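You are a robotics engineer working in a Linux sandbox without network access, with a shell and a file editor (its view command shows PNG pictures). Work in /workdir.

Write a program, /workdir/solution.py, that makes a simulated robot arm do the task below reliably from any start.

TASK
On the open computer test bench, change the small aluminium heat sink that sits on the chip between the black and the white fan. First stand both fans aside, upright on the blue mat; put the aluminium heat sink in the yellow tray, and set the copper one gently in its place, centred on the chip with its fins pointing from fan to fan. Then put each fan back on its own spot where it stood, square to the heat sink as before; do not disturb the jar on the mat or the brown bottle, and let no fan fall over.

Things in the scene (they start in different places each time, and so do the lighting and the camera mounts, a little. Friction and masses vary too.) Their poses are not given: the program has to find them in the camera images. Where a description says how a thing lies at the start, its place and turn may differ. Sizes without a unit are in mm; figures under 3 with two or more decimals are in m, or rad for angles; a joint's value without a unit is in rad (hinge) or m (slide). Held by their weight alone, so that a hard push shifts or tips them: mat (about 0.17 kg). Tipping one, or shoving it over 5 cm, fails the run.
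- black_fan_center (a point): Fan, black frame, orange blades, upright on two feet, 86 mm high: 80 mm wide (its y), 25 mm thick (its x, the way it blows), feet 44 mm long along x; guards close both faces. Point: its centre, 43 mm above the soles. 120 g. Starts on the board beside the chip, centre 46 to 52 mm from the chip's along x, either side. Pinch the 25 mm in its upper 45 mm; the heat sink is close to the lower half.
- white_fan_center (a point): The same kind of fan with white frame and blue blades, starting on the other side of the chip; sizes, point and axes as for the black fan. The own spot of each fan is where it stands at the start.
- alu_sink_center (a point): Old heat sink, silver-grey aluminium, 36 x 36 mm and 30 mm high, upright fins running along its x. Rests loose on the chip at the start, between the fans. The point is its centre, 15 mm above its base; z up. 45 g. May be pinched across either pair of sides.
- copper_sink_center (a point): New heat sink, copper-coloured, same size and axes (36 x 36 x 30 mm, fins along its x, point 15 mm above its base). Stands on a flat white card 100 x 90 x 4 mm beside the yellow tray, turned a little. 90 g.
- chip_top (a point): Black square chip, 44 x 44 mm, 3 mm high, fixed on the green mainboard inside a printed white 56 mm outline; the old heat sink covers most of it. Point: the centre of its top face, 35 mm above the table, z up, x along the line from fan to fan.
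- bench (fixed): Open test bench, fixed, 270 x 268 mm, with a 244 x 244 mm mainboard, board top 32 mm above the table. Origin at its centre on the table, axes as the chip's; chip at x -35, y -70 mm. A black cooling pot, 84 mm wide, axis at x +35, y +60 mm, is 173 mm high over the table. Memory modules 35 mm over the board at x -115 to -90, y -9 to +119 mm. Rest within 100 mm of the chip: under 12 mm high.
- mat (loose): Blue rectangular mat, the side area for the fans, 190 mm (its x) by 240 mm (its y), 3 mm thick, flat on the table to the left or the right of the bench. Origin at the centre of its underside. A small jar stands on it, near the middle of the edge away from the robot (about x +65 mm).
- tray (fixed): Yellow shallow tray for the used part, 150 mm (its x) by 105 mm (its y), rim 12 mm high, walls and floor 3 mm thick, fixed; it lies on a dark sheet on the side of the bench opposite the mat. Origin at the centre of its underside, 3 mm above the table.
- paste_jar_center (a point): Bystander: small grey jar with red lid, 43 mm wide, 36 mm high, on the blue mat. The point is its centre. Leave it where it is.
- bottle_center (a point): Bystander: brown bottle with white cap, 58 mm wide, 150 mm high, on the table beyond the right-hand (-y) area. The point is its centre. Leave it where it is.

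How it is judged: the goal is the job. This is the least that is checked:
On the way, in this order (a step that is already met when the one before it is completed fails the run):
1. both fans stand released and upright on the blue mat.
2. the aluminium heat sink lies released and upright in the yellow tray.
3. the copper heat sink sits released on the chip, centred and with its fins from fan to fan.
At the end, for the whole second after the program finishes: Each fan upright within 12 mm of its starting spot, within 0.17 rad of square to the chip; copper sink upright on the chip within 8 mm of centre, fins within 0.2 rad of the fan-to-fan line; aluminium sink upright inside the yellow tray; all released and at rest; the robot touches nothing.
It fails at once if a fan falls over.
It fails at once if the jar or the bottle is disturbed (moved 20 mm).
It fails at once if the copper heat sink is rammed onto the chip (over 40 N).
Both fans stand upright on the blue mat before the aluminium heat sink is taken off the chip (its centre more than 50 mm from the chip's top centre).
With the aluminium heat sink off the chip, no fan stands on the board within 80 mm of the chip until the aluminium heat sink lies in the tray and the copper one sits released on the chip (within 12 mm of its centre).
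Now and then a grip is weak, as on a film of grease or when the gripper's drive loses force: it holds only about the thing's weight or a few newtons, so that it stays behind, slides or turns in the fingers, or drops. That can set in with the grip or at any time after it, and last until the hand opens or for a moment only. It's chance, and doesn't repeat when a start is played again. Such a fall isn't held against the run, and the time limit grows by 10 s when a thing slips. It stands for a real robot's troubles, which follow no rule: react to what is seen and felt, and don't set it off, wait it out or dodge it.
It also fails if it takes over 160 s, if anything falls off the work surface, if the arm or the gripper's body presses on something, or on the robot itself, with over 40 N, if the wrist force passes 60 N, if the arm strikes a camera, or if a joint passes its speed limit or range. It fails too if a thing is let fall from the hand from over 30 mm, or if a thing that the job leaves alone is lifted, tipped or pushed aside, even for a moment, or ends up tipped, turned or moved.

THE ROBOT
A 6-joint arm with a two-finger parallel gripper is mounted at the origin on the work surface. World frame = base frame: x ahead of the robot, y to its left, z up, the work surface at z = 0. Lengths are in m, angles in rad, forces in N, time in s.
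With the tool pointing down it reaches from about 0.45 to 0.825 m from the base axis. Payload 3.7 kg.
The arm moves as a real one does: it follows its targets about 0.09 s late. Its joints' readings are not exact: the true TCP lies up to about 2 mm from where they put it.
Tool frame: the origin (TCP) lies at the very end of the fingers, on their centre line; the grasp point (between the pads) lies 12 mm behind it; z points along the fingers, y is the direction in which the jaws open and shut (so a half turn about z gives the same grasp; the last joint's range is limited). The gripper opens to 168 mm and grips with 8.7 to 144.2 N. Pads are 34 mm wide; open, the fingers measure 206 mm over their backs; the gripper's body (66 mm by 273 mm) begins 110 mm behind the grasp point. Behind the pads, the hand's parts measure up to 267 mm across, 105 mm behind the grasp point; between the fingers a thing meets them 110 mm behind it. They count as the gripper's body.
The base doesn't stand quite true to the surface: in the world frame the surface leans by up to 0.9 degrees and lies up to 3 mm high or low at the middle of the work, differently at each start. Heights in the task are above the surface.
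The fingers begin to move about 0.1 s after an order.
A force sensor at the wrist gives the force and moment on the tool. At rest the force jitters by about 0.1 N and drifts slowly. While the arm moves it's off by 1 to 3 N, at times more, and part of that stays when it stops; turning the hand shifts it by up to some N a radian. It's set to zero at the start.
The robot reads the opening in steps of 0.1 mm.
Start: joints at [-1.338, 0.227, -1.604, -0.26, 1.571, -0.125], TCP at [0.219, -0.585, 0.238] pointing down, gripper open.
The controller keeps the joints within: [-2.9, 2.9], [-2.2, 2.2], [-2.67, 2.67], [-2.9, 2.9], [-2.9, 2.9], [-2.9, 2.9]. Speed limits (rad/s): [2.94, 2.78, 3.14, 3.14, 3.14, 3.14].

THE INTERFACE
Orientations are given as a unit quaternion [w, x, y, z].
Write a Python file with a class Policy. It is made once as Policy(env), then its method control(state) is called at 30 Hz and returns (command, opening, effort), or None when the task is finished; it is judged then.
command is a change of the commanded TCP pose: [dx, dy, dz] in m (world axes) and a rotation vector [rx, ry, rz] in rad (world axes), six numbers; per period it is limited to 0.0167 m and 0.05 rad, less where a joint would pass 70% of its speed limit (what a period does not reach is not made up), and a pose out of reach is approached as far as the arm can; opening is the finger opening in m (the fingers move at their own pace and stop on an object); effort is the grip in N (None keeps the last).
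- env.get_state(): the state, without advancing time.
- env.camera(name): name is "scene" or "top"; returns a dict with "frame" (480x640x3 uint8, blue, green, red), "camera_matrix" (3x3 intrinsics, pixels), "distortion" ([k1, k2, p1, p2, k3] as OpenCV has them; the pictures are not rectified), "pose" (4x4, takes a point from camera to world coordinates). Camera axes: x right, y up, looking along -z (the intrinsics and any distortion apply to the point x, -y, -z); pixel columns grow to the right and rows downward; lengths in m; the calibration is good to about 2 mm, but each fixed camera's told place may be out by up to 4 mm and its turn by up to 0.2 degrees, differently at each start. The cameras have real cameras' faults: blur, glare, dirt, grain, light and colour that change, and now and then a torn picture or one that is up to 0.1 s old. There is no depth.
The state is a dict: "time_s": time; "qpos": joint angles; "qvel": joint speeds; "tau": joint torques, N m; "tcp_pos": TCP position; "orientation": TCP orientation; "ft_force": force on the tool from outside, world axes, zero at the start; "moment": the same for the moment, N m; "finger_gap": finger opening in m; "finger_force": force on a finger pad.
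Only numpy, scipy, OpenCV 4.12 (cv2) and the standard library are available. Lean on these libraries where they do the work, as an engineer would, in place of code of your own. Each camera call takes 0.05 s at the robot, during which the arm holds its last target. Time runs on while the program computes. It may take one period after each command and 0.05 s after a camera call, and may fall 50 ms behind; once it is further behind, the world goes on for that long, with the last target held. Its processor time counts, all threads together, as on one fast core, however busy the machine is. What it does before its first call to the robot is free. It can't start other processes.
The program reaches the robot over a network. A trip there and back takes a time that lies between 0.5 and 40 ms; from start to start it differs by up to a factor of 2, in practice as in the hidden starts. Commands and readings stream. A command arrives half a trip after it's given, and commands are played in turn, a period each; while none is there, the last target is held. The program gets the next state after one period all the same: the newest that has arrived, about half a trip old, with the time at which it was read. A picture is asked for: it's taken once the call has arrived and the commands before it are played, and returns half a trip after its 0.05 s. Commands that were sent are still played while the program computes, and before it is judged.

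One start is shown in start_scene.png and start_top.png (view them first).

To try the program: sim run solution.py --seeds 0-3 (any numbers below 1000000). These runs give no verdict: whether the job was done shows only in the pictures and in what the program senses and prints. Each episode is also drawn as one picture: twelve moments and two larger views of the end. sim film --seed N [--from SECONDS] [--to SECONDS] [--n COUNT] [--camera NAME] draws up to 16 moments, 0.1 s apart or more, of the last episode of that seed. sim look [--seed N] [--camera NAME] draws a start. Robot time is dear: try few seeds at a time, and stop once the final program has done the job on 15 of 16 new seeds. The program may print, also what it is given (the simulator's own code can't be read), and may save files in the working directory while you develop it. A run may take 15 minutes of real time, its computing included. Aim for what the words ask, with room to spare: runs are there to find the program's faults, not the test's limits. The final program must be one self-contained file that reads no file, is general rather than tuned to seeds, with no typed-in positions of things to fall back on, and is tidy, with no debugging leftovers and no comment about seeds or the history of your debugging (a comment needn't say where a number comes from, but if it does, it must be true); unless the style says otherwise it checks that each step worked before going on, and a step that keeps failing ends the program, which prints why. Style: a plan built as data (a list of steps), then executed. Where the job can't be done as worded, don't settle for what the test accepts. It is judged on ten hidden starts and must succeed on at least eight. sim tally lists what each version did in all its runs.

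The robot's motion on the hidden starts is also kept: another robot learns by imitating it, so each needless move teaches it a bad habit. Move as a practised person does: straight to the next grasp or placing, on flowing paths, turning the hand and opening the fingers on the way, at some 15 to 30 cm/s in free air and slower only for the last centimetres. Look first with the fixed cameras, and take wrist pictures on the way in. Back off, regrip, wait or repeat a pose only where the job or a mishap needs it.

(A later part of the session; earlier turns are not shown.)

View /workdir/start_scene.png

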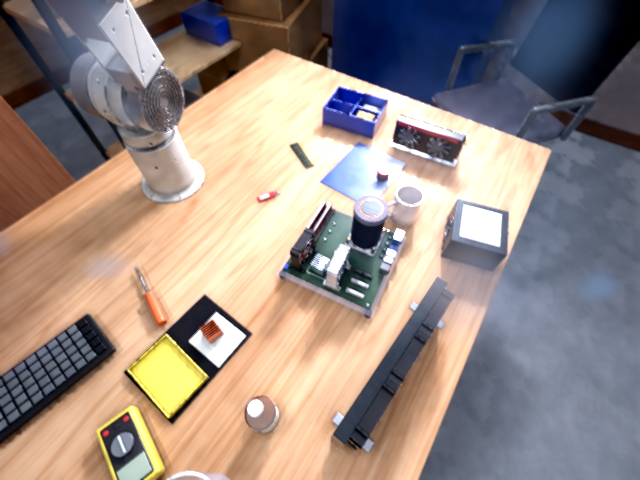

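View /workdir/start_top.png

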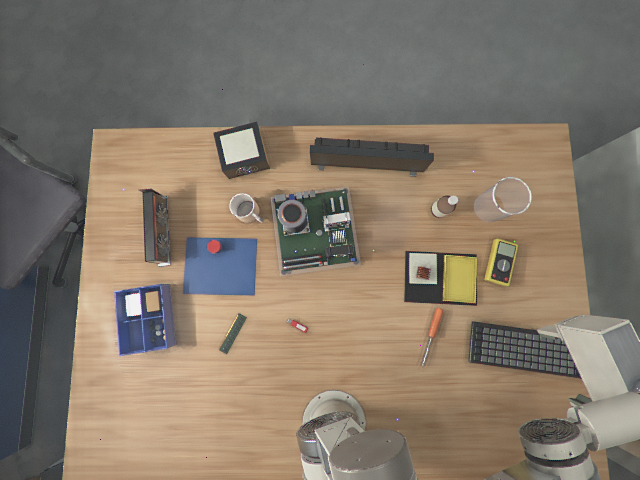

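```bash
cd /workdir && cat -n solution.py | sed -n 1,480p
```

```bash
cd /workdir && cat -n solution.py | sed -n 480,1000p
```

```bash
cd /workdir && cat hook.py; cat r.py; cat an.py; ls runs; sim tally
```

```text
     1	"""Change the heat sink on an open test bench.
     2	
     3	The overhead camera finds everything once, `make_plan` lists the moves, and
     4	`Policy.execute` carries them out. Each move is checked by feel at once, and by
     5	sight from the next grasp. The hand's outline in those pictures calibrates the
     6	camera against the arm, and the touch-downs give the lean of the table.
     7	
     8	Planar poses are (x, y, yaw). Hand poses are (x, y, z, heading), the heading
     9	being the direction in which the jaws move.
    10	"""
    11	from collections import deque
    12	from dataclasses import dataclass
    13	
    14	import cv2
    15	import numpy as np
    16	from scipy.ndimage import maximum_filter
    17	from scipy.optimize import least_squares, minimize
    18	from scipy.spatial.transform import Rotation
    19	
    20	cv2.setNumThreads(1)
    21	
    22	# Heights above the table, sizes, and places in the bench's frame.
    23	BOARD_Z, CHIP_Z, MAT_Z, TRAY_Z, CARD_Z = 0.032, 0.035, 0.003, 0.006, 0.007
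    24	BENCH_SIZE, BOARD_PARTS_Z = (0.270, 0.268), 0.044
    25	BOARD_SIZE, CHIP_SIZE, MAT_SIZE = (0.244, 0.244), (0.044, 0.044), (0.19, 0.24)
    26	TRAY_SIZE, TRAY_RIM_Z, CARD_SIZE = (0.15, 0.105), 0.015, (0.10, 0.09)
    27	FAN_SIZE, SINK_SIZE, FIN_PITCH = (0.025, 0.080, 0.086), (0.036, 0.036, 0.030), 0.00565
    28	CHIP_ON_BENCH, FAN_FROM_CHIP = (-0.035, -0.070), 0.049
    29	POT_ON_BENCH, POT_RADIUS, POT_Z = (0.035, 0.060), 0.042, 0.173
    30	MEMORY_ON_BENCH, MEMORY_SIZE, MEMORY_Z = (-0.1025, 0.055), (0.025, 0.128), 0.067
    31	CAP_RADIUS, CAP_Z, BEAKER_RADIUS, BEAKER_Z, JAR_Z = 0.014, 0.150, 0.056, 0.160, 0.039
    32	BRIGHT_PARTS = [  # size, height and centre of two slots, two memory modules and the battery
    33	    ((0.048, 0.009), 0.042, (0.074, -0.0706)), ((0.048, 0.009), 0.042, (0.074, -0.1006)),
    34	    ((0.005, 0.120), 0.067, (-0.0912, 0.053)), ((0.005, 0.120), 0.067, (-0.1112, 0.053)),
    35	    ((0.018, 0.018), 0.036, (-0.012, -0.013))]
    36	WORK_CENTRE, WORK_HALF = (0.58, 0.0), (0.32, 0.64)
    37	
    38	# The robot.
    39	PERIOD = 1 / 30
    40	BODY_BOTTOM, BODY_TOP = (0.274, 0.067, 0.129), (0.275, 0.0685, 0.2615)  # length, width, height over the TCP
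    41	BODY_SIZE, BODY_Z, FINGER_THICKNESS, PAD_WIDTH = (0.273, 0.066), 0.122, 0.019, 0.034
    42	WRIST_OFFSET, WRIST_RANGE = 0.078, 2.7
    43	GRIP_FORCE, JAW_ROOM = 11.0, 0.028
    44	TRAVEL_SPEED, LIFT_SPEED, APPROACH_SPEED, WARY_SPEED, TOUCH_SPEED = 0.27, 0.16, 0.12, 0.025, 0.008
    45	TURN_SPEED = 1.2
    46	TOUCH_FORCE, BUMP_FORCE = 4.5, 10.0
    47	HEADROOM, BLEND = 0.018, 0.028
    48	EITHER_WAY = (0.0, np.pi / 2)
    49	MAX_TRIES = 5
    50	
    51	
    52	class Failure(Exception):
    53	    """The job cannot go on."""
    54	
    55	
    56	class Mishap(Exception):
    57	    """A step has to be looked at again; its thing is within `spread` of where it is believed to be."""
    58	
    59	    def __init__(self, step, reason, spread=0.025):
    60	        super().__init__(f"{step}: {reason}")
    61	        self.step, self.spread = step, spread
    62	
    63	
    64	# ---------------------------------------------------------------- geometry
    65	
    66	def wrap(angle, period=np.pi):
    67	    return (angle + period / 2) % period - period / 2
    68	
    69	
    70	def direction(angle):
    71	    return np.array([np.cos(angle), np.sin(angle)])
    72	
    73	
    74	def to_world(pose, points):
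    75	    """Points (..., 2 or 3) given in the frame of a planar pose, in world coordinates."""
    76	    out = np.array(points, float)
    77	    c, s = direction(pose[2])
    78	    out[..., :2] = out[..., :2] @ np.array([[c, s], [-s, c]]) + pose[:2]
    79	    return out
    80	
    81	
    82	def to_local(pose, points):
    83	    out = np.array(points, float)
    84	    c, s = direction(pose[2])
    85	    out[..., :2] = (out[..., :2] - pose[:2]) @ np.array([[c, -s], [s, c]])
    86	    return out
    87	
    88	
    89	def offset_pose(pose, offset, turn=0.0):
    90	    return np.r_[to_world(pose, offset), pose[2] + turn]
    91	
    92	
    93	def raised(hand, height):
    94	    return hand + [0, 0, height, 0]
    95	
    96	
    97	def over(pose, place, within):
    98	    return np.linalg.norm(pose[:2] - place[:2]) < within
    99	
   100	
   101	def outside_by(pose, size, points):
   102	    """Signed distance of points from a rectangle."""
   103	    beyond = np.abs(to_local(pose, points)[..., :2]) - np.array(size[:2]) / 2
   104	    return np.linalg.norm(beyond.clip(0), axis=-1) + beyond.max(-1).clip(None, 0)
   105	
   106	
   107	def corners(length, width, z):
   108	    return np.array([[-1, -1, 2], [1, -1, 2], [1, 1, 2], [-1, 1, 2]]) * [length, width, z] / 2
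   109	
   110	
   111	def plane_grid(centre, half, z, step):
   112	    xs, ys = (c + step * np.arange(-round(h / step), round(h / step) + 1) for c, h in zip(centre, half))
   113	    x, y = np.meshgrid(xs, ys, indexing="ij")
   114	    return np.stack([x, y, np.full_like(x, z)], -1)
   115	
   116	
   117	def rim(size, z, centre=(0, 0), width=0.002, count=16):
   118	    """Point pairs just inside and outside a level rectangle, indexed (side, in/out, count, xyz)."""
   119	    points = np.full((4, 2, count, 3), z)
   120	    for side, (axis, sign) in enumerate([(0, -1), (0, 1), (1, -1), (1, 1)]):
   121	        points[side, :, :, 1 - axis] = np.linspace(-0.45, 0.45, count) * size[1 - axis]
   122	        points[side, :, :, axis] = sign * (size[axis] / 2 + np.array([[-width], [width]]))
   123	    points[..., :2] += centre
   124	    return points
   125	
   126	
   127	def poses_around(pose, half, step, turns):
   128	    places = to_world(pose, plane_grid((0, 0), half, 0, step)).reshape(-1, 3)
   129	    return np.concatenate([places + [0, 0, pose[2] + turn] for turn in turns])
   130	
   131	
   132	def at_poses(poses, points):
   133	    """The same points taken to the world from each of many poses."""
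   134	    x, y, z = np.moveaxis(points, -1, 0)
   135	    px, py, yaw = np.reshape(poses, (-1, 3)).T.reshape((3, -1) + (1,) * x.ndim)
   136	    c, s = direction(yaw)
   137	    return np.stack(np.broadcast_arrays(px + c * x - s * y, py + s * x + c * y, z), -1)
   138	
   139	
   140	def base_turn(place):
   141	    """The first joint's angle when the hand points down at a place."""
   142	    return np.arctan2(place[1], place[0]) - np.arcsin(WRIST_OFFSET / np.hypot(*place[:2]))
   143	
   144	
   145	def hidden_by_arm(eye, hand, points, margin, body=True):
   146	    """Whether the arm, taken as a chain of balls, comes between the eye and each point."""
   147	    arm = [(0, 0, z, 0.040) for z in (0.30, 0.35, 0.40, 0.44)]
   148	    arm += [(-x, 0, 0.38, 0.048) for x in (0.05, 0.09, 0.13, 0.17)]
   149	    arm += [(-x, -0.05, 0.42, 0.10) for x in (0.25, 0.33, 0.41)]
   150	    balls = to_world(np.r_[hand[:2], base_turn(hand)], arm)
   151	    if body:
   152	        box = [(x, 0, z, 0.040) for x in np.linspace(-0.11, 0.11, 6) for z in (0.15, 0.20, 0.24)]
   153	        fingers = [(x, 0, z, 0.025) for x in (-0.035, 0.035) for z in (0.02, 0.06, 0.10)]
   154	        balls = np.vstack([balls, to_world(hand[[0, 1, 3]], box + fingers)])
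   155	    rays = np.reshape(points, (-1, 1, 3)) - eye
   156	    centres = balls[:, :3] + [0, 0, hand[2]] - eye
   157	    misses = np.linalg.norm(np.cross(rays, centres), axis=-1) / np.linalg.norm(rays, axis=-1)
   158	    return (misses < balls[:, 3] + margin).any(-1)
   159	
   160	
   161	# ---------------------------------------------------------------- seeing
   162	
   163	class Picture:
   164	    """The median of a few frames of one camera, addressed by world points."""
   165	
   166	    def __init__(self, shots):
   167	        frames = np.array([shot["frame"] for shot in shots])
   168	        self.image = np.float32(frames.sum(0, np.float32) - frames.min(0) - frames.max(0)) / (len(shots) - 2)
   169	        self.matrix, self.distortion = shots[0]["camera_matrix"], shots[0]["distortion"]
   170	        self.eye = shots[0]["pose"][:3, 3]
   171	        self.axes = shots[0]["pose"][:3, :3] * [1, -1, -1]
   172	
   173	    def pixels(self, points):
   174	        q = (points - self.eye) @ self.axes
   175	        x, y = q[..., 0] / q[..., 2], q[..., 1] / q[..., 2]
   176	        k1, k2, p1, p2, k3 = self.distortion
   177	        r = x * x + y * y
   178	        radial = 1 + r * (k1 + r * (k2 + r * k3))
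   179	        u = x * radial + 2 * p1 * x * y + p2 * (r + 2 * x * x)
   180	        v = y * radial + 2 * p2 * x * y + p1 * (r + 2 * y * y)
   181	        return np.stack([u, v], -1) * self.matrix.diagonal()[:2] + self.matrix[:2, 2]
   182	
   183	    def on_plane(self, pixels, z):
   184	        q = cv2.undistortPoints(np.float64(pixels).reshape(-1, 1, 2), self.matrix, self.distortion)
   185	        rays = np.c_[q[:, 0], np.ones(len(q))] @ self.axes.T
   186	        return self.eye + rays * (z - self.eye[2]) / rays[:, 2:]
   187	
   188	    def slide(self, points, z):
   189	        """Points moved along their lines of sight to the height z."""
   190	        return self.eye + (points - self.eye) * (z - self.eye[2]) / (points[..., 2:] - self.eye[2])
   191	
   192	    def colours(self, points):
   193	        where = np.float32(self.pixels(points)).reshape(len(points), -1, 2)
   194	        found = cv2.remap(self.image, where, None, cv2.INTER_LINEAR, borderMode=cv2.BORDER_REPLICATE)
   195	        return found.reshape(points.shape)
   196	
   197	    def exposed_like(self, other):
   198	        """Match the overall light and colour to another picture's."""
   199	        self.image /= np.median((self.image[::12, ::12] + 1) / (other.image[::12, ::12] + 1), axis=(0, 1))
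   200	        return self
   201	
   202	    def silhouette(self, vertices, z, count):
   203	        """Points round a convex body's outline on the plane z, with outward normals and side lengths."""
   204	        hull = cv2.convexHull(np.float32(self.slide(vertices, z)[:, :2]))[:, 0]
   205	        hull = np.c_[hull, np.full(len(hull), z)]
   206	        sides = np.roll(hull, -1, 0) - hull
   207	        lengths = np.linalg.norm(sides, axis=1) + 1e-9
   208	        normals = sides[:, [1, 0, 2]] * [1, -1, 0] / lengths[:, None]
   209	        return hull[:, None] + sides[:, None] * np.linspace(0.06, 0.94, count)[:, None], normals, lengths
   210	
   211	
   212	def tint(colours, weights):
   213	    """A weighted sum of blue, green and red that changes little with the light."""
   214	    return colours @ np.float32(weights) / (colours.sum(-1) + 60)
   215	
   216	
   217	def vivid(colours):
   218	    """Colours with their hue stressed, so that shadows count for less."""
   219	    grey = colours.mean(-1, keepdims=True)
   220	    return grey + 3.5 * (colours - grey)
   221	
   222	
   223	def change(picture, before, points):
   224	    """How much the colour at each point differs between two pictures."""
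   225	    return np.linalg.norm(vivid(picture.colours(points) - before.colours(points)), axis=-1)
   226	
   227	
   228	def climb(score, pose, step, turn):
   229	    """The pose near the given one at which the score peaks."""
   230	    scale = np.array([step, step, turn])
   231	    options = dict(initial_simplex=np.vstack([np.zeros(3), np.eye(3)]), xatol=0.1, fatol=np.inf, maxfev=120)
   232	    return pose + scale * minimize(lambda d: -score(pose + d * scale), np.zeros(3),
   233	                                   method="Nelder-Mead", options=options).x
   234	
   235	
   236	def stand_out(feature, inside, around):
   237	    return cv2.filter2D(np.float32(feature), -1, np.float32(inside / inside.sum() - around / around.sum()))
   238	
   239	
   240	def scan(grid, feature, size, yaws, margin=0.012, count=1):
   241	    """Poses and contrasts of the rectangles in which the feature stands out most."""
   242	    reach = np.hypot(*size[:2]) / 2 + margin
   243	    cells = plane_grid((0, 0), (reach, reach), 0, grid[1, 0, 0] - grid[0, 0, 0])
   244	    beyond = (outside_by((0, 0, yaw), size, cells) for yaw in yaws)
   245	    responses = np.array([stand_out(feature, b < 0, (b >= 0) & (b < margin)) for b in beyond])
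   246	    best = responses.max(0)
   247	    peaks = sorted(zip(*np.nonzero(best == maximum_filter(best, 7))), key=lambda peak: -best[peak])
   248	    return [(np.r_[grid[i, j, :2], yaws[responses[:, i, j].argmax()]], best[i, j]) for i, j in peaks[:count]]
   249	
   250	
   251	def find_sheet(picture, name, size, z, feature):
   252	    """Pose of a flat rectangle of one colour."""
   253	    grid = plane_grid(WORK_CENTRE, WORK_HALF, z, 0.006)
   254	    (pose, contrast), = scan(grid, feature(picture.colours(grid)), size, np.arange(-0.3, 0.31, 0.1))
   255	    if contrast < 0.03:
   256	        raise Failure(f"the {name} is not to be seen")
   257	    points = rim(size, z, width=0.004)
   258	
   259	    def score(p):
   260	        values = feature(picture.colours(to_world(p, points)))
   261	        return (values[:, 0] - values[:, 1]).mean()
   262	    return climb(score, pose, 0.004, 0.05)
   263	
   264	
   265	def find_bench(picture):
   266	    """Pose of the green board, sharpened on its edges and its bright parts."""
   267	    grid = plane_grid(WORK_CENTRE, WORK_HALF, BOARD_Z, 0.006)
   268	    colours = picture.colours(grid)
   269	    green = tint(colours, (0, 1, -1)).clip(-0.03, 0.03) - (tint(colours, (1, 0, -1)) - 0.04).clip(0, 0.06)
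   270	    (rough, _), = scan(grid, green, BOARD_SIZE, np.arange(-0.4, 0.41, 0.08), 0.02)
   271	
   272	    def scores(poses, width, count):
   273	        points = np.concatenate([rim(*part, width=width, count=count) for part in BRIGHT_PARTS]
   274	                                + [rim(BOARD_SIZE, BOARD_Z, width=width, count=count)[:, ::-1]])
   275	        grey = picture.colours(at_poses(poses, points)).mean(-1)
   276	        return np.tanh((grey[:, :, 0] - grey[:, :, 1]) / 80).mean((1, 2))
   277	    poses = poses_around(rough, (0.024, 0.024), 0.004, np.arange(-0.21, 0.22, 0.035))
   278	    poses = poses[np.argsort(-scores(poses, 0.004, 3))[:4]]
   279	    poses = [climb(lambda p: scores(p, 0.002, 16)[0], pose, 0.002, 0.015) for pose in poses]
   280	    rated = scores(poses, 0.002, 16)
   281	    if rated.max() < 0.25:
   282	        raise Failure("the bench is not to be seen")
   283	    return poses[rated.argmax()]
   284	
   285	
   286	def find_round_top(picture, radius, z, hollow):
   287	    """(x, y, z, radius) of the clearest bright disc or ring at the height z beyond the right-hand area."""
   288	    grid = plane_grid((0.72, -0.42), (0.12, 0.22), z, 0.002)
   289	    beyond = np.linalg.norm(plane_grid((0, 0), (radius + 0.01,) * 2, 0, 0.002), axis=-1) - radius
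   290	    inside = np.abs(beyond) < 0.002 if hollow else beyond < -0.002
   291	    around = (np.abs(beyond) > 0.003) & (np.abs(beyond) < 0.008) & ~inside
   292	    response = stand_out(picture.colours(grid)[..., 0], inside, around)
   293	    return np.r_[grid.reshape(-1, 3)[response.argmax()], radius]
   294	
   295	
   296	def find_copper(picture, tray):
   297	    """Rough pose of the reddest patch on the white card beside the tray."""
   298	    grid = plane_grid(tray[:2], (0.12, 0.22), CARD_Z, 0.004)
   299	    (card, _), = scan(grid, picture.colours(grid)[..., 0], CARD_SIZE, tray[2] + np.arange(-0.2, 0.21, 0.1))
   300	    grid = plane_grid(card[:2], (0.07, 0.07), CARD_Z + SINK_SIZE[2], 0.002)
   301	    on_card = outside_by(card, CARD_SIZE, picture.slide(grid, CARD_Z)) < 0
   302	    (copper, contrast), = scan(grid, tint(picture.colours(grid), (-1, 0, 1)) * on_card, SINK_SIZE, [0.0], 0.006)
   303	    if contrast < 0.015:
   304	        raise Failure("the copper sink is not to be seen")
   305	    return card, copper
   306	
   307	
   308	def fit_fan(picture, guess, floor, reach):
   309	    """Pose of an upright fan near the guess, from the edges of its top, and how clear they are."""
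   310	    # The end that faces the camera blends into the fan's own side, so the other end counts for more.
   311	    facing = 0.8 * np.clip(to_local(guess, picture.eye[:2])[1] / 0.05, -1, 1)
   312	    weights = np.array([1, 1, 1 + facing, 1 - facing]) / 4
   313	
   314	    def scores(poses, count):
   315	        points = rim(FAN_SIZE, floor + FAN_SIZE[2], count=count)
   316	        inner, outer = vivid(picture.colours(at_poses(poses, points)).mean(3)).transpose(2, 0, 1, 3)
   317	        uneven = np.linalg.norm(inner - (weights @ inner)[:, None], axis=-1) @ weights
   318	        return np.sqrt(np.linalg.norm(inner - outer, axis=-1)) @ weights - 0.5 * np.sqrt(uneven)
   319	    poses = poses_around(guess, (0.006, reach), 0.002, (-0.06, 0, 0.06))
   320	    pose = climb(lambda p: scores(p, 16)[0], poses[scores(poses, 12).argmax()], 0.001, 0.02)
   321	    return pose, scores(pose, 16)[0] / 2.8
   322	
   323	
   324	def fin_ripple(picture, centre, top, yaws, radius=0.019):
   325	    """Complex amplitude with which raw pixels on a sink's top repeat at the fins' pitch, for each fin direction."""
   326	    middle = picture.pixels(np.r_[centre, top]).round().astype(int)
   327	    pixels = (np.mgrid[-8:9, -8:9].reshape(2, -1).T + middle).clip(0, np.array(picture.image.shape[1::-1]) - 1)
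   328	    places = picture.on_plane(pixels, top)[:, :2]
   329	    weight = ((radius - np.linalg.norm(places - centre, axis=1)) / 0.006).clip(1e-9, 1)
   330	    grey = picture.image[pixels[:, 1], pixels[:, 0]].mean(-1)
   331	    ripple = (grey - np.average(grey, weights=weight)) * weight / weight.sum()
   332	    return ripple @ np.exp(2j * np.pi * places @ direction(yaws + np.pi / 2) / FIN_PITCH)
   333	
   334	
   335	def fit_sink(picture, guess, floor):
   336	    """Pose of an upright sink near the guess, its yaw along the fins, and how clear the fins are."""
   337	    top = floor + SINK_SIZE[2]
   338	    box = np.vstack([corners(*SINK_SIZE[:2], z) for z in (floor, top)])
   339	    patch = plane_grid((0, 0), (0.032, 0.032), top, 0.002)
   340	    radius = np.linalg.norm(patch[..., :2], axis=-1)
   341	    colours = vivid(picture.colours(to_world(guess, patch)))
   342	    contrast = colours[radius < 0.013].mean(0) - np.median(colours[radius > 0.026], axis=0)
   343	
   344	    def score(pose):
   345	        points, normals, lengths = picture.silhouette(to_world(pose, box), top, 10)
   346	        inner, outer = vivid(picture.colours(np.stack([points + w * normals[:, None] for w in (-0.003, 0.003)])))
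   347	        return np.average(((inner - outer) @ contrast).mean(-1), weights=lengths)
   348	    pose = np.array(guess)
   349	    yaws = np.arange(-np.pi / 2, np.pi / 2, 0.02)
   350	    for step in (0.004, 0.0015):
   351	        pose[2] = yaws[np.abs(fin_ripple(picture, pose[:2], top, yaws)).argmax()]
   352	        pose = climb(score, pose, step, 0.05)
   353	    ripple = fin_ripple(picture, pose[:2], top, yaws)
   354	    best = (np.abs(ripple) * (np.abs(wrap(yaws - pose[2], np.pi / 2)) < 0.25)).argmax()
   355	    pose[2] = yaws[best]
   356	    # Fins ripple in step on both halves of the top; a plain edge does not.
   357	    halves = np.array([fin_ripple(picture, to_world(pose, (0, y)), top, pose[2], 0.012) for y in (-0.007, 0.007)])
   358	    return pose, (halves * np.exp(-1j * np.angle(ripple[best]))).real.min() / 0.8
   359	
   360	
   361	# ---------------------------------------------------------------- the scene
   362	
   363	@dataclass(eq=False)
   364	class Thing:
   365	    name: str
   366	    size: tuple
   367	    grip_depth: float          # how far the fingertips reach below its top
   368	    pose: np.ndarray           # as the camera sees it; see Scene.shift
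   369	    floor: float
   370	    colour: np.ndarray = None
   371	    strayed: bool = False      # it got where it is by mishap
   372	
   373	    @property
   374	    def top(self):
   375	        return self.floor + self.size[2]
   376	
   377	    def fit(self, picture, guess, floor, reach=0.006):
   378	        """Its pose near the guess, and a rating that exceeds 1 when it is clearly there, upright."""
   379	        if self.size == FAN_SIZE:
   380	            return fit_fan(picture, guess, floor, reach)
   381	        return fit_sink(picture, guess, floor)
   382	
   383	    def top_patch(self, pose, floor):
   384	        return to_world(pose, plane_grid((0, 0), np.array(self.size[:2]) / 3, floor + self.size[2], 0.002))
   385	
   386	    def likeness(self, colours):
   387	        """From 0 to 1, how near colours are to that of its top. Metal glints, so sinks get more leeway."""
   388	        hue_leeway, light_leeway = (0.09, 0.65) if self.size == FAN_SIZE else (0.22, 1.0)
   389	        ratio = np.log((colours + 20) / (self.colour + 20))
   390	        light = ratio.mean(-1, keepdims=True)
   391	        return 1 / (1 + (((ratio - light) / hue_leeway) ** 2).sum(-1) + (light[..., 0] / light_leeway) ** 2)
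   392	
   393	
   394	class Scene:
   395	    """Where things are, and how the camera and the table stand to the arm."""
   396	
   397	    def __init__(self, picture):
   398	        self.first = picture
   399	        self.bench = find_bench(picture)
   400	        self.chip = offset_pose(self.bench, CHIP_ON_BENCH)
   401	        self.mat = find_sheet(picture, "mat", MAT_SIZE, MAT_Z, lambda c: tint(c, (1, 0, -1)).clip(-0.05, 0.08))
   402	        self.tray = find_sheet(picture, "tray", TRAY_SIZE, TRAY_RIM_Z, lambda c: tint(c, (-1, 2, -1)))
   403	        self.card, copper = find_copper(picture, self.tray)
   404	        self.pot = to_world(self.bench, POT_ON_BENCH)
   405	        self.towers = np.array([np.r_[self.pot, POT_Z, POT_RADIUS],
   406	                                find_round_top(picture, CAP_RADIUS, CAP_Z, hollow=False),
   407	                                find_round_top(picture, BEAKER_RADIUS, BEAKER_Z, hollow=True)])
   408	        self.fans = [Thing(name, FAN_SIZE, 0.036, offset_pose(self.chip, (side * FAN_FROM_CHIP, 0)), BOARD_Z)
   409	                     for name, side in (("near fan", -1), ("far fan", 1))]
   410	        self.alu = Thing("aluminium sink", SINK_SIZE, 0.020, self.chip, CHIP_Z)
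   411	        self.copper = Thing("copper sink", SINK_SIZE, 0.020, copper, CARD_Z)
   412	        self.things = self.fans + [self.alu, self.copper]
   413	        for thing in self.things:
   414	            thing.pose, rating = thing.fit(picture, thing.pose, thing.floor)
   415	            if thing in self.fans and rating < 0.5:
   416	                raise Failure(f"the {thing.name} is not to be seen")
   417	            thing.colour = picture.colours(thing.top_patch(thing.pose, thing.floor)).mean((0, 1))
   418	        self.starts = {thing: thing.pose for thing in self.things}
   419	        self.camera_error, self.sightings = np.zeros(3), np.zeros((0, 5))
   420	        self.lean, self.lean_variance = np.zeros(2), np.eye(2) * 0.008 ** 2
   421	
   422	    def table_z(self, place):
   423	        return self.lean @ (place[:2] - self.chip[:2])
   424	
   425	    def shift(self, pose, z):
   426	        """What to add to a pose seen at the height z to have it in the arm's coordinates."""
   427	        eye = self.first.eye
   428	        slant = (pose[:2] - eye[:2]) / (eye[2] - z)
   429	        return np.r_[self.camera_error[:2] + (self.camera_error[2] - self.table_z(pose)) * slant, 0]
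   430	
   431	    def calibrate(self, picture, hand):
   432	        """Refine the camera's position from where the hand's outline shows."""
   433	        pose, z = hand[[0, 1, 3]], hand[2] + BODY_TOP[2]
   434	        box = to_world(pose, np.vstack([corners(*BODY_BOTTOM), corners(*BODY_TOP)]) + [0, 0, hand[2]])
   435	        points, normals, lengths = picture.silhouette(box, z, 24)
   436	        across = np.arange(-0.014, 0.0141, 0.0005)
   437	        rows = []
   438	        for side, normal, length in zip(points, normals, lengths):
   439	            for piece in np.split(side, 8 if length > 0.1 else 2):
   440	                if length < 0.04 or hidden_by_arm(picture.eye, hand, piece, 0.008, body=False).any():
   441	                    continue
   442	                samples = piece[:, None] + across[:, None] * normal
   443	                profile = np.tanh(change(picture, self.first, samples) / 90).mean(0)
   444	                fall = profile[:-8] - profile[8:]
   445	                if fall.max() > 0.25:
   446	                    slant = (piece.mean(0) - picture.eye)[:2] @ normal[:2] / (picture.eye[2] - z)
   447	                    rows.append([*-normal[:2], -slant, 1, across[4 + fall.argmax()]])
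   448	        self.sightings = np.vstack([self.sightings] + rows)
   449	        design, seen = self.sightings[:, :4], self.sightings[:, 4]
   450	        expected = np.array([0.003, 0.003, 0.002, 0.0005])   # the last unknown is the outline's swelling by blur
   451	        self.camera_error = least_squares(lambda e: np.r_[(design @ e - seen) / 0.001, e / expected], np.zeros(4),
   452	                                          loss="soft_l1", x_scale=expected).x[:3]
   453	
   454	    def height_doubt(self, start, end):
   455	        span = end[:2] - start[:2]
   456	        return np.sqrt(span @ self.lean_variance @ span + 0.0008 ** 2)
   457	
   458	    def learn_lean(self, start, end, surprise):
   459	        """Take in that the table at `end` was `surprise` higher, against `start`, than expected."""
   460	        span = end[:2] - start[:2]
   461	        gain = self.lean_variance @ span / self.height_doubt(start, end) ** 2
   462	        self.lean = self.lean + gain * surprise
   463	        self.lean_variance = self.lean_variance - np.outer(gain, span @ self.lean_variance)
   464	
   465	    def floor_at(self, place):
   466	        for pose, size, z in ((self.chip, CHIP_SIZE, CHIP_Z), (self.bench, BOARD_SIZE, BOARD_Z),
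   467	                              (self.mat, MAT_SIZE, MAT_Z), (self.tray, TRAY_SIZE, TRAY_Z),
   468	                              (self.card, CARD_SIZE, CARD_Z)):
   469	            if outside_by(pose, size, place[:2]) < 0:
   470	                return z
   471	        return 0.0
   472	
   473	    def search(self, picture, hand, thing, spread):
   474	        """Find a thing that may have moved by `spread`: the likeliest of the patches that have changed."""
   475	        def evidence(points):
   476	            changed = np.tanh(change(picture, self.first, points) / 50)
   477	            changed[outside_by(self.starts[thing], thing.size, points) < 0.002] = 1
   478	            for other in self.things:
   479	                if other is not thing:
   480	                    changed[outside_by(other.pose, other.size, picture.slide(points, other.top)) < 0.003] = 0
```

```text
   480	                    changed[outside_by(other.pose, other.size, picture.slide(points, other.top)) < 0.003] = 0
   481	            changed[hidden_by_arm(picture.eye, hand, points, 0).reshape(changed.shape)] = 0
   482	            return changed * thing.likeness(cv2.blur(picture.colours(points), (3, 3)))
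   483	        grid = plane_grid(thing.pose[:2], (spread + 0.05,) * 2, thing.top, 0.003)
   484	        guesses = [(thing.pose, thing.floor)]
   485	        for guess, _ in scan(grid, evidence(grid), thing.size, np.arange(0, np.pi, 0.13), 0.009, 4):
   486	            floor = self.floor_at(guess)
   487	            guess[:2] = picture.slide(np.r_[guess[:2], thing.top], floor + thing.size[2])[:2]
   488	            guesses.append((guess, floor))
   489	        found = []
   490	        for guess, floor in guesses:
   491	            pose, rating = thing.fit(picture, guess, floor, reach=0.010)
   492	            support = evidence(thing.top_patch(pose, floor)).mean()
   493	            nearness = 1 / (1 + (np.linalg.norm(pose[:2] - thing.pose[:2]) / spread) ** 2)
   494	            if rating > 1 and support > 0.3:
   495	                found.append((min(rating, 3) * support ** 2 * nearness, pose, floor))
   496	        if found:
   497	            _, thing.pose, thing.floor = max(found, key=lambda f: f[0])
   498	            thing.strayed = True
   499	        return bool(found)
   500	
   501	    def body_room(self, pose, z=0.0):
   502	        """Room between the tall things and the hand's body when the fingertips reach down to z at this pose."""
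   503	        tall = self.towers[self.towers[:, 2] + 0.010 > z + BODY_Z]
   504	        return np.min(outside_by(pose, BODY_SIZE, tall) - tall[:, 3], initial=np.inf)
   505	
   506	    def way_round_pot(self, start, end, radius=POT_RADIUS + 0.072):
   507	        """The corner, if one is needed, that keeps a path on the robot's side of the cooling pot."""
   508	        offsets = [self.pot - point for point in (start, end)]
   509	        bearings = sorted((np.arctan2(o[1], o[0]), np.arccos(min(1, radius / np.linalg.norm(o)))) for o in offsets)
   510	        first, last = bearings[0][0] + bearings[0][1], bearings[1][0] - bearings[1][1]
   511	        if last - first < 0.05:
   512	            return []
   513	        return [self.pot - direction((first + last) / 2) * radius / np.cos((last - first) / 2)]
   514	
   515	    def highest_under(self, track, footprint, thing, margin):
   516	        """Height of the tallest thing, other than `thing`, under a footprint swept along planar poses."""
   517	        blocks = [(offset_pose(self.bench, MEMORY_ON_BENCH), MEMORY_SIZE, MEMORY_Z),
   518	                  (self.bench, BENCH_SIZE, BOARD_PARTS_Z), (self.tray, TRAY_SIZE, TRAY_RIM_Z)]
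   519	        blocks += [(other.pose, other.size, other.top) for other in self.things if other is not thing]
   520	        swept = at_poses(track, rim(footprint, 0.0, width=0, count=6))
   521	        return max([0.0] + [z for pose, size, z in blocks if outside_by(pose, size, swept).min() < margin])
   522	
   523	    def grasp(self, thing, turn):
   524	        """The fingertips' height for a grasp at this turn to the thing's x, or None if there is no room."""
   525	        pose = thing.pose + [0, 0, turn]
   526	        fingers = (thing.size[0] + JAW_ROOM + 2 * FINGER_THICKNESS, PAD_WIDTH)
   527	        z = max(thing.top - thing.grip_depth, self.highest_under(pose, fingers, thing, 0.003) + 0.002)
   528	        return z if self.body_room(pose, z) > 0.010 and z < thing.top - 0.010 else None
   529	
   530	
   531	# ---------------------------------------------------------------- the plan
   532	
   533	@dataclass(eq=False)
   534	class Step:
   535	    """Pick up a thing and stand it at a pose."""
   536	    thing: Thing
   537	    where: str
   538	    pose: np.ndarray
   539	    floor: float
   540	    tolerance: tuple           # distance and turn within which the step counts as done
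   541	    turns: tuple = (0.0,)      # the jaws' turns to the thing's x that may be used
   542	    tries: int = 0
   543	    origin: tuple = None       # the pose and floor it was first taken from
   544	
   545	    def __str__(self):
   546	        return f"{self.thing.name} to {self.where}"
   547	
   548	    def met_by(self, pose):
   549	        return over(pose, self.pose, self.tolerance[0]) and abs(wrap(pose[2] - self.pose[2])) < self.tolerance[1]
   550	
   551	    def reverse(self):
   552	        return Step(self.thing, "where it came from", *self.origin, (0.015, 0.3))
   553	
   554	
   555	def turn_copper(scene):
   556	    """The step, if one is needed, that stands the copper sink so that it can be taken along its fins.
   557	
   558	    Only with the jaws along the fins does the hand clear the cooling pot at the chip.
   559	    """
   560	    if scene.grasp(scene.copper, 0.0) is not None:
   561	        return []
   562	    place = scene.starts[scene.copper]
   563	    options = [np.r_[place[:2], scene.copper.pose[2] + turn] for turn in (-0.6, 0.6, -0.8, 0.8, -1, 1, -0.3, 0.3, 0)]
   564	    turned = max(options, key=lambda p: min(scene.body_room(p), scene.body_room(p + [0, 0, np.pi / 2]), 0.025))
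   565	    return [Step(scene.copper, "a turn at which it can be reached", turned, CARD_Z, (0.010, 0.2), turns=EITHER_WAY)]
   566	
   567	
   568	def make_plan(scene):
   569	    # The first fan goes to the mat's outer spot and comes back last, so neither passes over the other.
   570	    side = np.sign(scene.mat[1] - scene.bench[1])
   571	    spots = [offset_pose(scene.mat, (-0.025, y * side)) for y in (0.055, -0.055)]
   572	    leads_away = side < 0 and to_local(scene.chip, spots[0][:2])[0] > 0
   573	    fans = scene.fans[::-1] if leads_away else scene.fans
   574	    homes = [np.r_[fan.pose[:2], scene.chip[2]] for fan in fans]
   575	
   576	    # In the tray, the hand stays as square and central as the tall things allow.
   577	    options = [offset_pose(scene.tray, (x, 0), turn) for turn in (0, -0.25, 0.25, -0.5, 0.5) for x in (0, -0.015)]
   578	    tray_spot = max(options, key=lambda pose: min(scene.body_room(pose), 0.025))
   579	
   580	    plan = [Step(fan, "the mat", spot, MAT_Z, (0.020, 0.3)) for fan, spot in zip(fans, spots)]
   581	    plan.append(Step(scene.alu, "the tray", tray_spot, TRAY_Z, (0.022, np.pi), turns=EITHER_WAY))
   582	
   583	    plan += turn_copper(scene)
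   584	    plan.append(Step(scene.copper, "the chip", scene.chip, CHIP_Z, (0.005, 0.15)))
   585	    plan += [Step(fan, "its own spot", home, BOARD_Z, (0.008, 0.12)) for fan, home in zip(fans[::-1], homes[::-1])]
   586	    return plan
   587	
   588	
   589	# ---------------------------------------------------------------- moving
   590	
   591	class Arm:
   592	    """Turns hand poses into smooth commands. Methods that take time are generators of commands."""
   593	
   594	    SMOOTHING = np.convolve(np.ones(10), np.ones(5)) / 50
   595	
   596	    def __init__(self, state):
   597	        self.state = state
   598	        self.rotation = Rotation.from_quat(state["orientation"], scalar_first=True)
   599	        self.opening, self.effort = state["finger_gap"], GRIP_FORCE
   600	        self.target = self.read(state["qpos"][0] - state["qpos"][5] - np.pi / 2)
   601	        self.goals = deque([self.target] * len(self.SMOOTHING), len(self.SMOOTHING))
   602	        self.trail = deque([self.target], 12)
   603	        self.loads = deque([0.0] * 24, 24)
   604	
   605	    def read(self, near):
   606	        jaws = Rotation.from_quat(self.state["orientation"], scalar_first=True).apply([0, 1, 0])
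   607	        return np.r_[self.state["tcp_pos"], near + wrap(np.arctan2(jaws[1], jaws[0]) - near, 2 * np.pi)]
   608	
   609	    @property
   610	    def pose(self):
   611	        return self.read(self.target[3])
   612	
   613	    @property
   614	    def goal(self):
   615	        return self.goals[-1]
   616	
   617	    @property
   618	    def grips_firmly(self):
   619	        return self.state["finger_force"] > 0.88 * GRIP_FORCE
   620	
   621	    def has_lost(self, thing):
   622	        return self.state["finger_gap"] < thing.size[0] - 0.003
   623	
   624	    @property
   625	    def push(self):
   626	        """The upward force on the hand that has set in just now."""
   627	        return self.state["ft_force"][2] - np.median(self.loads)
   628	
   629	    def heading_for(self, place, yaw):
   630	        """The heading along `yaw` that is quickest to turn to within the last joint's range."""
   631	        centre = base_turn(place) - np.pi / 2
   632	        options = [h for h in yaw + np.pi * np.arange(-3, 4) if abs(h - centre) < WRIST_RANGE]
   633	        return min(options, key=lambda h: abs(h - self.target[3]))
   634	
   635	    def tick(self, goal):
   636	        if np.linalg.norm(np.array(self.trail)[:, :3] - self.state["tcp_pos"], axis=1).min() > 0.025:
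   637	            raise Failure("the arm does not follow its path")
   638	        self.goals.append(goal)
   639	        self.loads.append(self.state["ft_force"][2])
   640	        target = self.SMOOTHING @ np.array(self.goals)
   641	        c, s = direction(target[3])
   642	        rotation = Rotation.from_matrix([[-s, c, 0], [c, s, 0], [0, 0, -1]])
   643	        command = np.r_[target[:3] - self.target[:3], (rotation * self.rotation.inv()).as_rotvec()]
   644	        self.target, self.rotation = target, rotation
   645	        self.trail.append(target)
   646	        yield command, self.opening, self.effort
   647	
   648	    def wait(self, seconds, until=lambda: False):
   649	        for _ in range(round(seconds / PERIOD)):
   650	            if until():
   651	                return True
   652	            yield from self.tick(self.goal)
   653	        return until()
   654	
   655	    def settle(self, until=lambda: False):
   656	        return (yield from self.wait((len(self.SMOOTHING) - 1) * PERIOD, until))
   657	
   658	    def freeze(self, coast=False):
   659	        """Stop at the hand's present height; sideways motion stops too, or coasts out."""
   660	        z = self.target[2] + np.clip(self.pose[2] - self.target[2], -0.015, 0.015)
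   661	        goals = list(self.goals) if coast else [self.target] * len(self.goals)
   662	        self.goals.extend(np.r_[goal[:2], z, goal[3]] for goal in goals)
   663	
   664	    def turn_back(self, goal):
   665	        """Drop the rest of a move and swing smoothly to a goal close by."""
   666	        self.goals[-1] = goal
   667	
   668	    def follow(self, legs, until=lambda: False):
   669	        """Run through (pose, speed) legs with the corners rounded; True if `until` cut it short."""
   670	        poses = np.array([self.goal] + [pose for pose, _ in legs])
   671	        moves = np.diff(poses, axis=0)
   672	        spans = np.maximum(np.linalg.norm(moves[:, :3], axis=1) / [speed for _, speed in legs],
   673	                           np.abs(moves[:, 3]) / TURN_SPEED)
   674	        times = np.r_[0, np.cumsum(spans + 1e-9)]
   675	        for time in np.arange(PERIOD, times[-1] + PERIOD, PERIOD):
   676	            if until():
   677	                return True
   678	            yield from self.tick(np.array([np.interp(time, times, values) for values in poses.T]))
   679	        return (yield from self.settle(until))
   680	
   681	
   682	class Policy:
   683	    def __init__(self, env):
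   684	        self.env = env
   685	        self.arm = self.scene = None
   686	        self.unseen = []           # steps done by feel and not yet confirmed by sight
   687	        self.clear_z = 0.0         # the height at which the fingers are clear of what they last held
   688	        self.program = self.run()
   689	
   690	    def control(self, state):
   691	        if self.arm is None:
   692	            self.arm = Arm(state)
   693	        self.arm.state = state
   694	        return next(self.program, None)
   695	
   696	    def look(self, frames=3):
   697	        picture = Picture([self.env.camera("top") for _ in range(frames)])
   698	        return picture.exposed_like(self.scene.first) if self.scene else picture
   699	
   700	    def run(self):
   701	        try:
   702	            self.scene = Scene(self.look(5))
   703	            yield from self.execute(make_plan(self.scene))
   704	            print("Done: the heat sink is changed and both fans are back.")
   705	        except Failure as failure:
   706	            print(f"Stopped: {failure}")
   707	
   708	    def execute(self, plan):
   709	        todo, done = deque(plan), []
   710	        while todo or self.unseen:
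   711	            try:
   712	                if todo:
   713	                    yield from self.move_thing(todo[0])
   714	                    done.append(todo.popleft())
   715	                else:
   716	                    yield from self.withdraw(self.unseen[-1].thing, 0.03)
   717	                    self.confirm(self.look(), every=True)
   718	            except Mishap as mishap:
   719	                print(f"{self.arm.state['time_s']:.1f} s, {mishap}")
   720	                step = mishap.step
   721	                step.tries += 1
   722	                if mishap.spread and not (yield from self.find_again(step.thing, mishap.spread)):
   723	                    if step not in done or step.tries > 1:
   724	                        raise Failure(f"{mishap}, and it is not found standing upright")
   725	                    print(f"{step}: the pictures are unclear; it was felt to stand, so the job goes on")
   726	                    continue
   727	                if step.met_by(step.thing.pose):
   728	                    if step not in done:
   729	                        done.append(todo.popleft())
   730	                elif step.tries >= MAX_TRIES:
   731	                    raise Failure(f"{mishap} (try {step.tries})")
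   732	                elif step in done:
   733	                    # Steps taken since are undone and redone, which keeps the job's order.
   734	                    later = list({s.thing: s for s in done[done.index(step) + 1:]}.values())
   735	                    del done[done.index(step):]
   736	                    todo = deque([s.reverse() for s in later[::-1]] + [step] + later + list(todo))
   737	                if todo and todo[0].thing is self.scene.copper and todo[0].turns != EITHER_WAY:
   738	                    todo.extendleft(turn_copper(self.scene))
   739	
   740	    def move_thing(self, step):
   741	        step.origin = step.origin or (step.thing.pose, step.thing.floor)
   742	        grip = yield from self.pick(step)
   743	        yield from self.place(step, grip)
   744	
   745	    def route(self, end, above, thing, held):
   746	        """Legs up from the present pose and across to `above` over the end pose, clear of all on the way."""
   747	        start = self.arm.goal
   748	        track = np.array([start[:2], *self.scene.way_round_pot(start[:2], end[:2]), end[:2]])
   749	        run = np.r_[0, np.cumsum(np.linalg.norm(np.diff(track, axis=0), axis=1) + 1e-9)]
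   750	        share = run / run[-1]
   751	        headings = start[3] + share * (end[3] - start[3])
   752	        swept = np.array([np.interp(np.linspace(0, 1, 30), share, v) for v in (*track.T, headings)]).T
   753	        if held:
   754	            footprint = (thing.size[0] + 2 * FINGER_THICKNESS, thing.size[1])
   755	            hang = thing.size[2] - thing.grip_depth
   756	        else:
   757	            footprint, hang = (self.arm.opening + 2 * FINGER_THICKNESS, PAD_WIDTH), 0.0
   758	        cruise = max(self.scene.highest_under(swept, footprint, thing, 0.014) + hang, JAR_Z + hang, POT_Z - BODY_Z) + HEADROOM
   759	        ends = max(cruise, self.clear_z + BLEND, start[2]), max(cruise, above + BLEND)
   760	        poses = np.c_[track, np.interp(share, (0, 1), ends), headings]
   761	        return [(poses[0], LIFT_SPEED)] + [(pose, TRAVEL_SPEED) for pose in poses[1:]]
   762	
   763	    def pick(self, step):
   764	        """Grasp the step's thing; return its planar pose in the hand and how far its base is below the TCP."""
   765	        arm, scene, thing = self.arm, self.scene, step.thing
   766	        self.unseen = [s for s in self.unseen if s.thing is not thing]
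   767	        options = [(turn, z) for turn in step.turns if (z := scene.grasp(thing, turn)) is not None]
   768	        if not options:
   769	            raise Failure(f"{step}: the hand has no room to grasp it")
   770	        turn, z = options[0]
   771	        pose = thing.pose + scene.shift(thing.pose, thing.top)
   772	        top = thing.top + scene.table_z(pose)
   773	        grasp = np.r_[pose[:2], z + scene.table_z(pose), arm.heading_for(pose, pose[2] + turn)]
   774	        arm.opening = thing.size[0] + JAW_ROOM
   775	        legs = [(grasp, WARY_SPEED if thing.strayed else APPROACH_SPEED)]
   776	        if np.abs(grasp - arm.target)[[0, 1, 3]].max() > 0.008:
   777	            above = np.r_[grasp[:2], top + 0.006, grasp[3]]
   778	            legs[:0] = self.route(grasp, above[2], thing, held=False) + [(above, LIFT_SPEED)]
   779	        bumped = yield from arm.follow(legs, lambda: arm.push > 1.5 * BUMP_FORCE)
   780	        self.clear_z = top + 0.006
   781	        if bumped:
   782	            arm.freeze()
   783	            raise Mishap(step, "the fingers met something on the way")
   784	
   785	        arm.opening = 0.0
   786	        yield from arm.wait(0.17)
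   787	        picture = self.look()
   788	        yield from arm.wait(PERIOD)
   789	        scene.calibrate(picture, arm.pose)
   790	        try:
   791	            self.confirm(picture)
   792	            gripped = yield from arm.wait(0.6, lambda: arm.grips_firmly)
   793	            if not gripped or abs(arm.state["finger_gap"] - thing.size[0]) > 0.0025:
   794	                raise Mishap(step, "no firm grip")
   795	        except Mishap:
   796	            yield from self.release(thing)
   797	            raise
   798	        hand = arm.pose
   799	        pose = thing.pose + scene.shift(thing.pose, thing.top)
   800	        sideways = to_local(hand[[0, 1, 3]], pose[:2])[1]
   801	        turn = np.pi / 2 * round((pose[2] - hand[3]) / (np.pi / 2))
   802	        thing.pose = offset_pose(hand[[0, 1, 3]], (0, sideways), turn) - scene.shift(thing.pose, thing.top)
   803	        return sideways, turn, hand[2] - thing.floor
   804	
   805	    def place(self, step, grip):
   806	        """Carry the held thing to the step's pose, stand it there and let go."""
   807	        arm, scene, thing = self.arm, self.scene, step.thing
   808	        sideways, turn, base_drop = grip
   809	        start = arm.pose
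   810	        top = step.floor + thing.size[2]
   811	        shift = scene.shift(step.pose, top)
   812	        pose = step.pose + shift
   813	        heading = arm.heading_for(pose, pose[2] - (turn if step.tolerance[1] < np.pi else 0))
   814	        landing = np.r_[to_world(np.r_[pose[:2], heading], (0, -sideways)),
   815	                        step.floor + base_drop + scene.table_z(pose) - scene.table_z(start), heading]
   816	        doubt = 0.0025 + 2 * scene.height_doubt(start, landing)
   817	        touched = yield from self.carry(step, landing, doubt)
   818	
   819	        hand = arm.pose
   820	        thing.pose = offset_pose(hand[[0, 1, 3]], (0, sideways), turn) - shift
   821	        thing.floor, thing.strayed = step.floor, False
   822	        self.clear_z = max(hand[2] + thing.grip_depth, top + scene.table_z(pose)) + 0.006
   823	        yield from self.release(thing)
   824	        if not touched or abs(hand[2] - landing[2]) > doubt + 0.001:
   825	            raise Mishap(step, "it did not touch down at the expected height")
   826	        scene.learn_lean(start, landing, hand[2] - landing[2])
   827	        self.unseen.append(step)
   828	
   829	    def carry(self, step, landing, doubt):
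   830	        """Take the held thing over and down, feeling for slips; return whether it was felt to touch down."""
   831	        arm, thing = self.arm, step.thing
   832	        start = arm.pose
   833	        hover, lowest = raised(landing, doubt), raised(landing, -doubt - 0.002)
   834	        wary_z = hover[2] + thing.grip_depth + 0.004
   835	        weakened = False
   836	
   837	        def creeping():
   838	            return arm.pose[2] < hover[2] + 0.003 and over(arm.pose, landing, 0.005)
   839	
   840	        def interrupted():
   841	            nonlocal weakened
   842	            weakened = weakened or not arm.grips_firmly
   843	            descending = over(arm.goal, landing, 1e-4) and arm.goal[2] <= arm.goals[-2][2]
   844	            if arm.has_lost(thing):
   845	                return True
   846	            if weakened and not creeping():
   847	                arm.effort = 60
   848	                return over(arm.target, start, 0.010) or descending and arm.goal[2] < wary_z
   849	            return descending and over(arm.pose, landing, 0.008) and arm.push > (TOUCH_FORCE if creeping() else BUMP_FORCE)
   850	
   851	        legs = self.route(landing, landing[2] + (0.034 if step.floor == BOARD_Z else 0.016), thing, held=True)
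   852	        legs += [(raised(hover, 0.015), LIFT_SPEED), (hover, APPROACH_SPEED), (lowest, TOUCH_SPEED)]
   853	        touched = yield from arm.follow(legs, interrupted)
   854	        put_back = weakened and over(arm.target, start, 0.010) and not creeping()
   855	        if put_back:
   856	            arm.turn_back(np.r_[start[:2], min(arm.target[2], start[2] + thing.grip_depth), start[3]])
   857	            yield from self.lower_by_feel(thing, raised(start, 0.002), start)
   858	        elif touched and not creeping() and not arm.has_lost(thing):
   859	            if weakened:
   860	                arm.turn_back(np.r_[landing[:2], min(arm.target[2], wary_z), landing[3]])
   861	            else:
   862	                arm.freeze()
   863	            touched = yield from self.lower_by_feel(thing, hover, lowest)
   864	        arm.effort = GRIP_FORCE
   865	
   866	        if arm.has_lost(thing):
   867	            moved = np.linalg.norm(arm.pose[:2] - start[:2])
   868	            if moved > 0.015:
   869	                thing.pose, thing.floor = arm.pose[[0, 1, 3]], self.scene.floor_at(arm.pose)
   870	            arm.opening = thing.size[0] + JAW_ROOM
   871	            if arm.target[2] < arm.pose[2]:
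   872	                arm.freeze(coast=True)
   873	            yield from arm.settle()
   874	            raise Mishap(step, "it slipped from the fingers", 0.025 + min(moved, 0.09))
   875	        arm.freeze()
   876	        if put_back:
   877	            thing.strayed = True
   878	            yield from self.release(thing)
   879	            raise Mishap(step, "the grip went weak", spread=0)
   880	        return touched
   881	
   882	    def lower_by_feel(self, thing, hover, lowest):
   883	        """Lower a thing that may hang lower than it did; return whether it was felt to touch down."""
   884	        arm = self.arm
   885	
   886	        def stopped():
   887	            return arm.has_lost(thing) or arm.push > TOUCH_FORCE
   888	        yield from arm.wait(0.3, lambda: arm.has_lost(thing))
   889	        for _ in range(MAX_TRIES):
   890	            legs = [(hover, WARY_SPEED)] * bool(arm.goal[2] > hover[2]) + [(lowest, TOUCH_SPEED)]
   891	            if arm.has_lost(thing) or not (yield from arm.follow(legs, stopped)):
   892	                return False
   893	            arm.freeze()
   894	            yield from arm.wait(0.15)
   895	            if arm.pose[2] < hover[2] or arm.push > TOUCH_FORCE / 2:   # a jolt does not last
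   896	                break
   897	        return True
   898	
   899	    def release(self, thing):
   900	        self.arm.opening = thing.size[0] + JAW_ROOM
   901	        if not (yield from self.arm.wait(1.5, lambda: self.arm.state["finger_gap"] > thing.size[0] + 0.003)):
   902	            raise Failure("the fingers do not open")
   903	
   904	    def confirm(self, picture, every=False):
   905	        """Check by sight the steps whose things the arm does not hide."""
   906	        for step in list(self.unseen):
   907	            thing = step.thing
   908	            top = to_world(thing.pose, corners(*thing.size[:2], thing.top))
   909	            if not every and hidden_by_arm(picture.eye, self.arm.pose, top, 0.005).any():
   910	                continue
   911	            self.unseen.remove(step)
   912	            pose, rating = thing.fit(picture, thing.pose, thing.floor)
   913	            likeness = thing.likeness(picture.colours(thing.top_patch(pose, thing.floor)).mean((0, 1)))
   914	            if rating < 0.5 or likeness < 0.3 or not step.met_by(pose):
   915	                raise Mishap(step, "it is not seen where it should stand")
   916	
   917	    def withdraw(self, thing, spread):
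   918	        """Lift the hand off and take it sideways just far enough for the camera to see the thing."""
   919	        here = self.arm.goal
   920	        area = plane_grid(thing.pose[:2], (spread + 0.02,) * 2, thing.top, 0.02)
   921	        height = max(here[2], self.clear_z + BLEND, 0.15)
   922	        for distance in np.arange(0.08, 0.6, 0.02):
   923	            options = [np.r_[np.clip(here[0], 0.46, 0.56), here[1] + side * distance, height, 0] for side in (-1, 1)]
   924	            options = [o for o in options if abs(o[1]) < 0.5 and np.linalg.norm(o[:2] - self.scene.pot) > 0.125]
   925	            for aside in options:
   926	                aside[3] = self.arm.heading_for(aside, self.scene.chip[2])
   927	                if not hidden_by_arm(self.scene.first.eye, aside, area, 0.005).any():
   928	                    yield from self.arm.follow(self.route(aside, height - BLEND, None, held=False))
   929	                    yield from self.arm.wait(0.2)
   930	                    self.clear_z = 0.0
   931	                    return
   932	        raise Failure(f"there is no clear view of the {thing.name}")
   933	
   934	    def find_again(self, thing, spread):
   935	        for reach in (spread, spread + 0.08):
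   936	            yield from self.withdraw(thing, reach)
   937	            if self.scene.search(self.look(5), self.arm.pose, thing, reach):
   938	                return True
   939	        return False
```

```text

import pickle as _p, os as _os
_P=Policy
_fit=Thing.fit
def _f(self,picture,guess,floor,**k):
    r=_fit(self,picture,guess,floor,**k)
    if VERB: print('  fit',self.name,'d',(to_local(guess,r[0][:2])*1000).round(1),'dyaw %.2f rating %.1f'%(wrap(r[0][2]-guess[2]),r[1]))
    return r
Thing.fit=_f
VERB=False
_ll=Scene.learn_lean
def _l(self,a,b,s):
    print('  touch %.1f cam'%(s*1000),(self.camera_error*1000).round(1),len(self.sightings)); _ll(self,a,b,s)
Scene.learn_lean=_l
class Policy(_P):
    def __init__(s,env):
        super().__init__(env); s.f=None; s.pics=[]; s.tag=''
    def look(s,frames=3):
        shots=[s.env.camera('top') for _ in range(frames)]
        if s.f is None:
            n='/workdir/runs/%.5f.pkl'%shots[0]['pose'][0,3]; print('  dump',n); s.f=open(n,'wb',buffering=0)
        p=Picture(shots); one=dict(shots[0],frame=p.image.round().astype(np.uint8))
        _p.dump(('pic',(s.tag,s.env.get_state(),[one]*3)),s.f); return p.exposed_like(s.scene.first) if s.scene else p
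    def pick(s,step):
        global VERB; VERB=True
        s.tag='pick '+str(step); return (yield from super().pick(step))
    def place(s,step,grip):
        s.tag='place '+str(step); return (yield from super().place(step,grip))
    def control(s,st):
        c=super().control(st)
        _p.dump(('log',(st,s.arm.target.copy(),s.arm.opening,s.tag)),s.f)
        return c
import pickle,numpy as np,sys
np.set_printoptions(suppress=True,linewidth=200,precision=2)
def rd(n):
    f=open(f'runs/{n}.pkl','rb');o={'log':[],'pic':[]}
    while 1:
        try:k,v=pickle.load(f)
        except Exception:break
        o[k].append(v)
    return o['log'],o['pic']
if __name__=='__main__':
    log,_=rd(sys.argv[1]);a,b=map(float,sys.argv[2:4]);k=int(sys.argv[4]) if len(sys.argv)>4 else 2
    for st,p,o,tag in log[::k]:
        if a<st['time_s']<b: print('%.2f'%st['time_s'],tag[:14],(p*1000).round(1),((st['tcp_pos']-p[:3])*1000).round(1),st['ft_force'].round(1),'%.1f %.1f'%(st['finger_gap']*1000,st['finger_force']),st['qpos'][[0,2,5]])
from r import *
from t3 import *
import glob,os
def events(log):
    ev=[]
    for (a,ta,oa,ga),(b,tb,ob,gb) in zip(log,log[1:]):
        if ga.startswith('pick') and gb.startswith('place'): ev.append(['g',gb,a['time_s'],Arm(b).pose])
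        if oa==0 and ob>0 and ev and ev[-1][0]=='g': ev[-1]+=[b['time_s'],Arm(b).pose];ev[-1][0]='d'
    return ev
if __name__=='__main__':
  L=[]
  for n in sorted(glob.glob('runs/*'))[:int(sys.argv[1])]:
    log,pics=rd(os.path.basename(n)[:-4]);P=[(st['time_s'],Picture(sh),Arm(st).pose) for _,st,sh in pics];S=Scene(P[0][1])
    for t,v,h in P[1:]:
        if h[2]<.1:S.calibrate(v,h)
    print(n,S.camera_error*1000);row=[]
    for _,tag,t0,h0,t1,h1 in events(log):
        th=[x for x in S.things if x.name in tag][0];fl=S.floor_at(h1)
        if abs(h1[2]-fl-th.size[2]+th.grip_depth)>.012: continue
        side=to_local(h0[[0,1,3]],(th.pose+S.shift(th.pose,th.top))[:2])[1]
        turn=np.pi/2*round((th.pose[2]-h0[3])/(np.pi/2))
        th.floor=fl;p=offset_pose(h1[[0,1,3]],(0,side),turn);th.pose=p-S.shift(p,th.top)
        for t,v,h in P:
            if t>t1 and not hidden_by_arm(v.eye,h,to_world(th.pose,corners(*th.size[:2],th.top)),.005).any():
                q,r=th.fit(v,th.pose,fl);print('  ',tag[6:30],p[:2],'side %.1f'%(side*1000),(q-th.pose)[:2]*1000,round(r,1))
                H=20 if 'fan' in tag else 12;im,o=crop(v,np.r_[p[:2],th.top-.01],H,120/H);box(im,v,o,th.pose,th.size,th.top,120/H);row.append(im);break
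    L+=(row+[row[0]*0]*8)[:8]
  cv2.imwrite('pics/a.png',mos(L,8))
0.41011.pkl
0.41153.pkl
0.41796.pkl
0.42426.pkl
0.42476.pkl
0.44285.pkl
0.44500.pkl
0.45439.pkl
version 1, grab.py: 2 runs, on seeds 0-1; peak wrist force 0 N, highest fall 0 mm, largest shift of a thing to be left alone 0 mm
version 2, grab.py: 14 runs, on seeds 2-15; peak wrist force 0 N, highest fall 0 mm, largest shift of a thing to be left alone 0 mm
version 3, dev.py: 1 runs, on seeds 8; peak wrist force 35 N, highest fall 0 mm, largest shift of a thing to be left alone 327 mm
version 4, dev.py: 3 runs, on seeds 4-6; peak wrist force 62 N, highest fall 0 mm, largest shift of a thing to be left alone 443 mm
version 5, dev.py: 1 runs, on seeds 6; peak wrist force 64 N, highest fall 0 mm, largest shift of a thing to be left alone 440 mm
version 6, dev.py: 3 runs, on seeds 4,6,13; peak wrist force 16 N, highest fall 0 mm, largest shift of a thing to be left alone 5 mm
version 7, dev.py: 8 runs, on seeds 16-23; peak wrist force 14 N, highest fall 0 mm, largest shift of a thing to be left alone 6 mm
version 8, dev.py: 4 runs, on seeds 24-27; peak wrist force 62 N, highest fall 41 mm, largest shift of a thing to be left alone 465 mm
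version 9, dev.py: 3 runs, on seeds 24-26; peak wrist force 61 N, highest fall 23 mm, largest shift of a thing to be left alone 314 mm
version 10, dev.py: 8 runs, on seeds 28-35; peak wrist force 67 N, highest fall 10 mm, largest shift of a thing to be left alone 471 mm
version 11, dev.py: 2 runs, on seeds 31-32; peak wrist force 14 N, highest fall 0 mm, largest shift of a thing to be left alone 3 mm
version 12, dev.py: 8 runs, on seeds 36-43; peak wrist force 16 N, highest fall 0 mm, largest shift of a thing to be left alone 5 mm
The program as it stands hasn't run.
```

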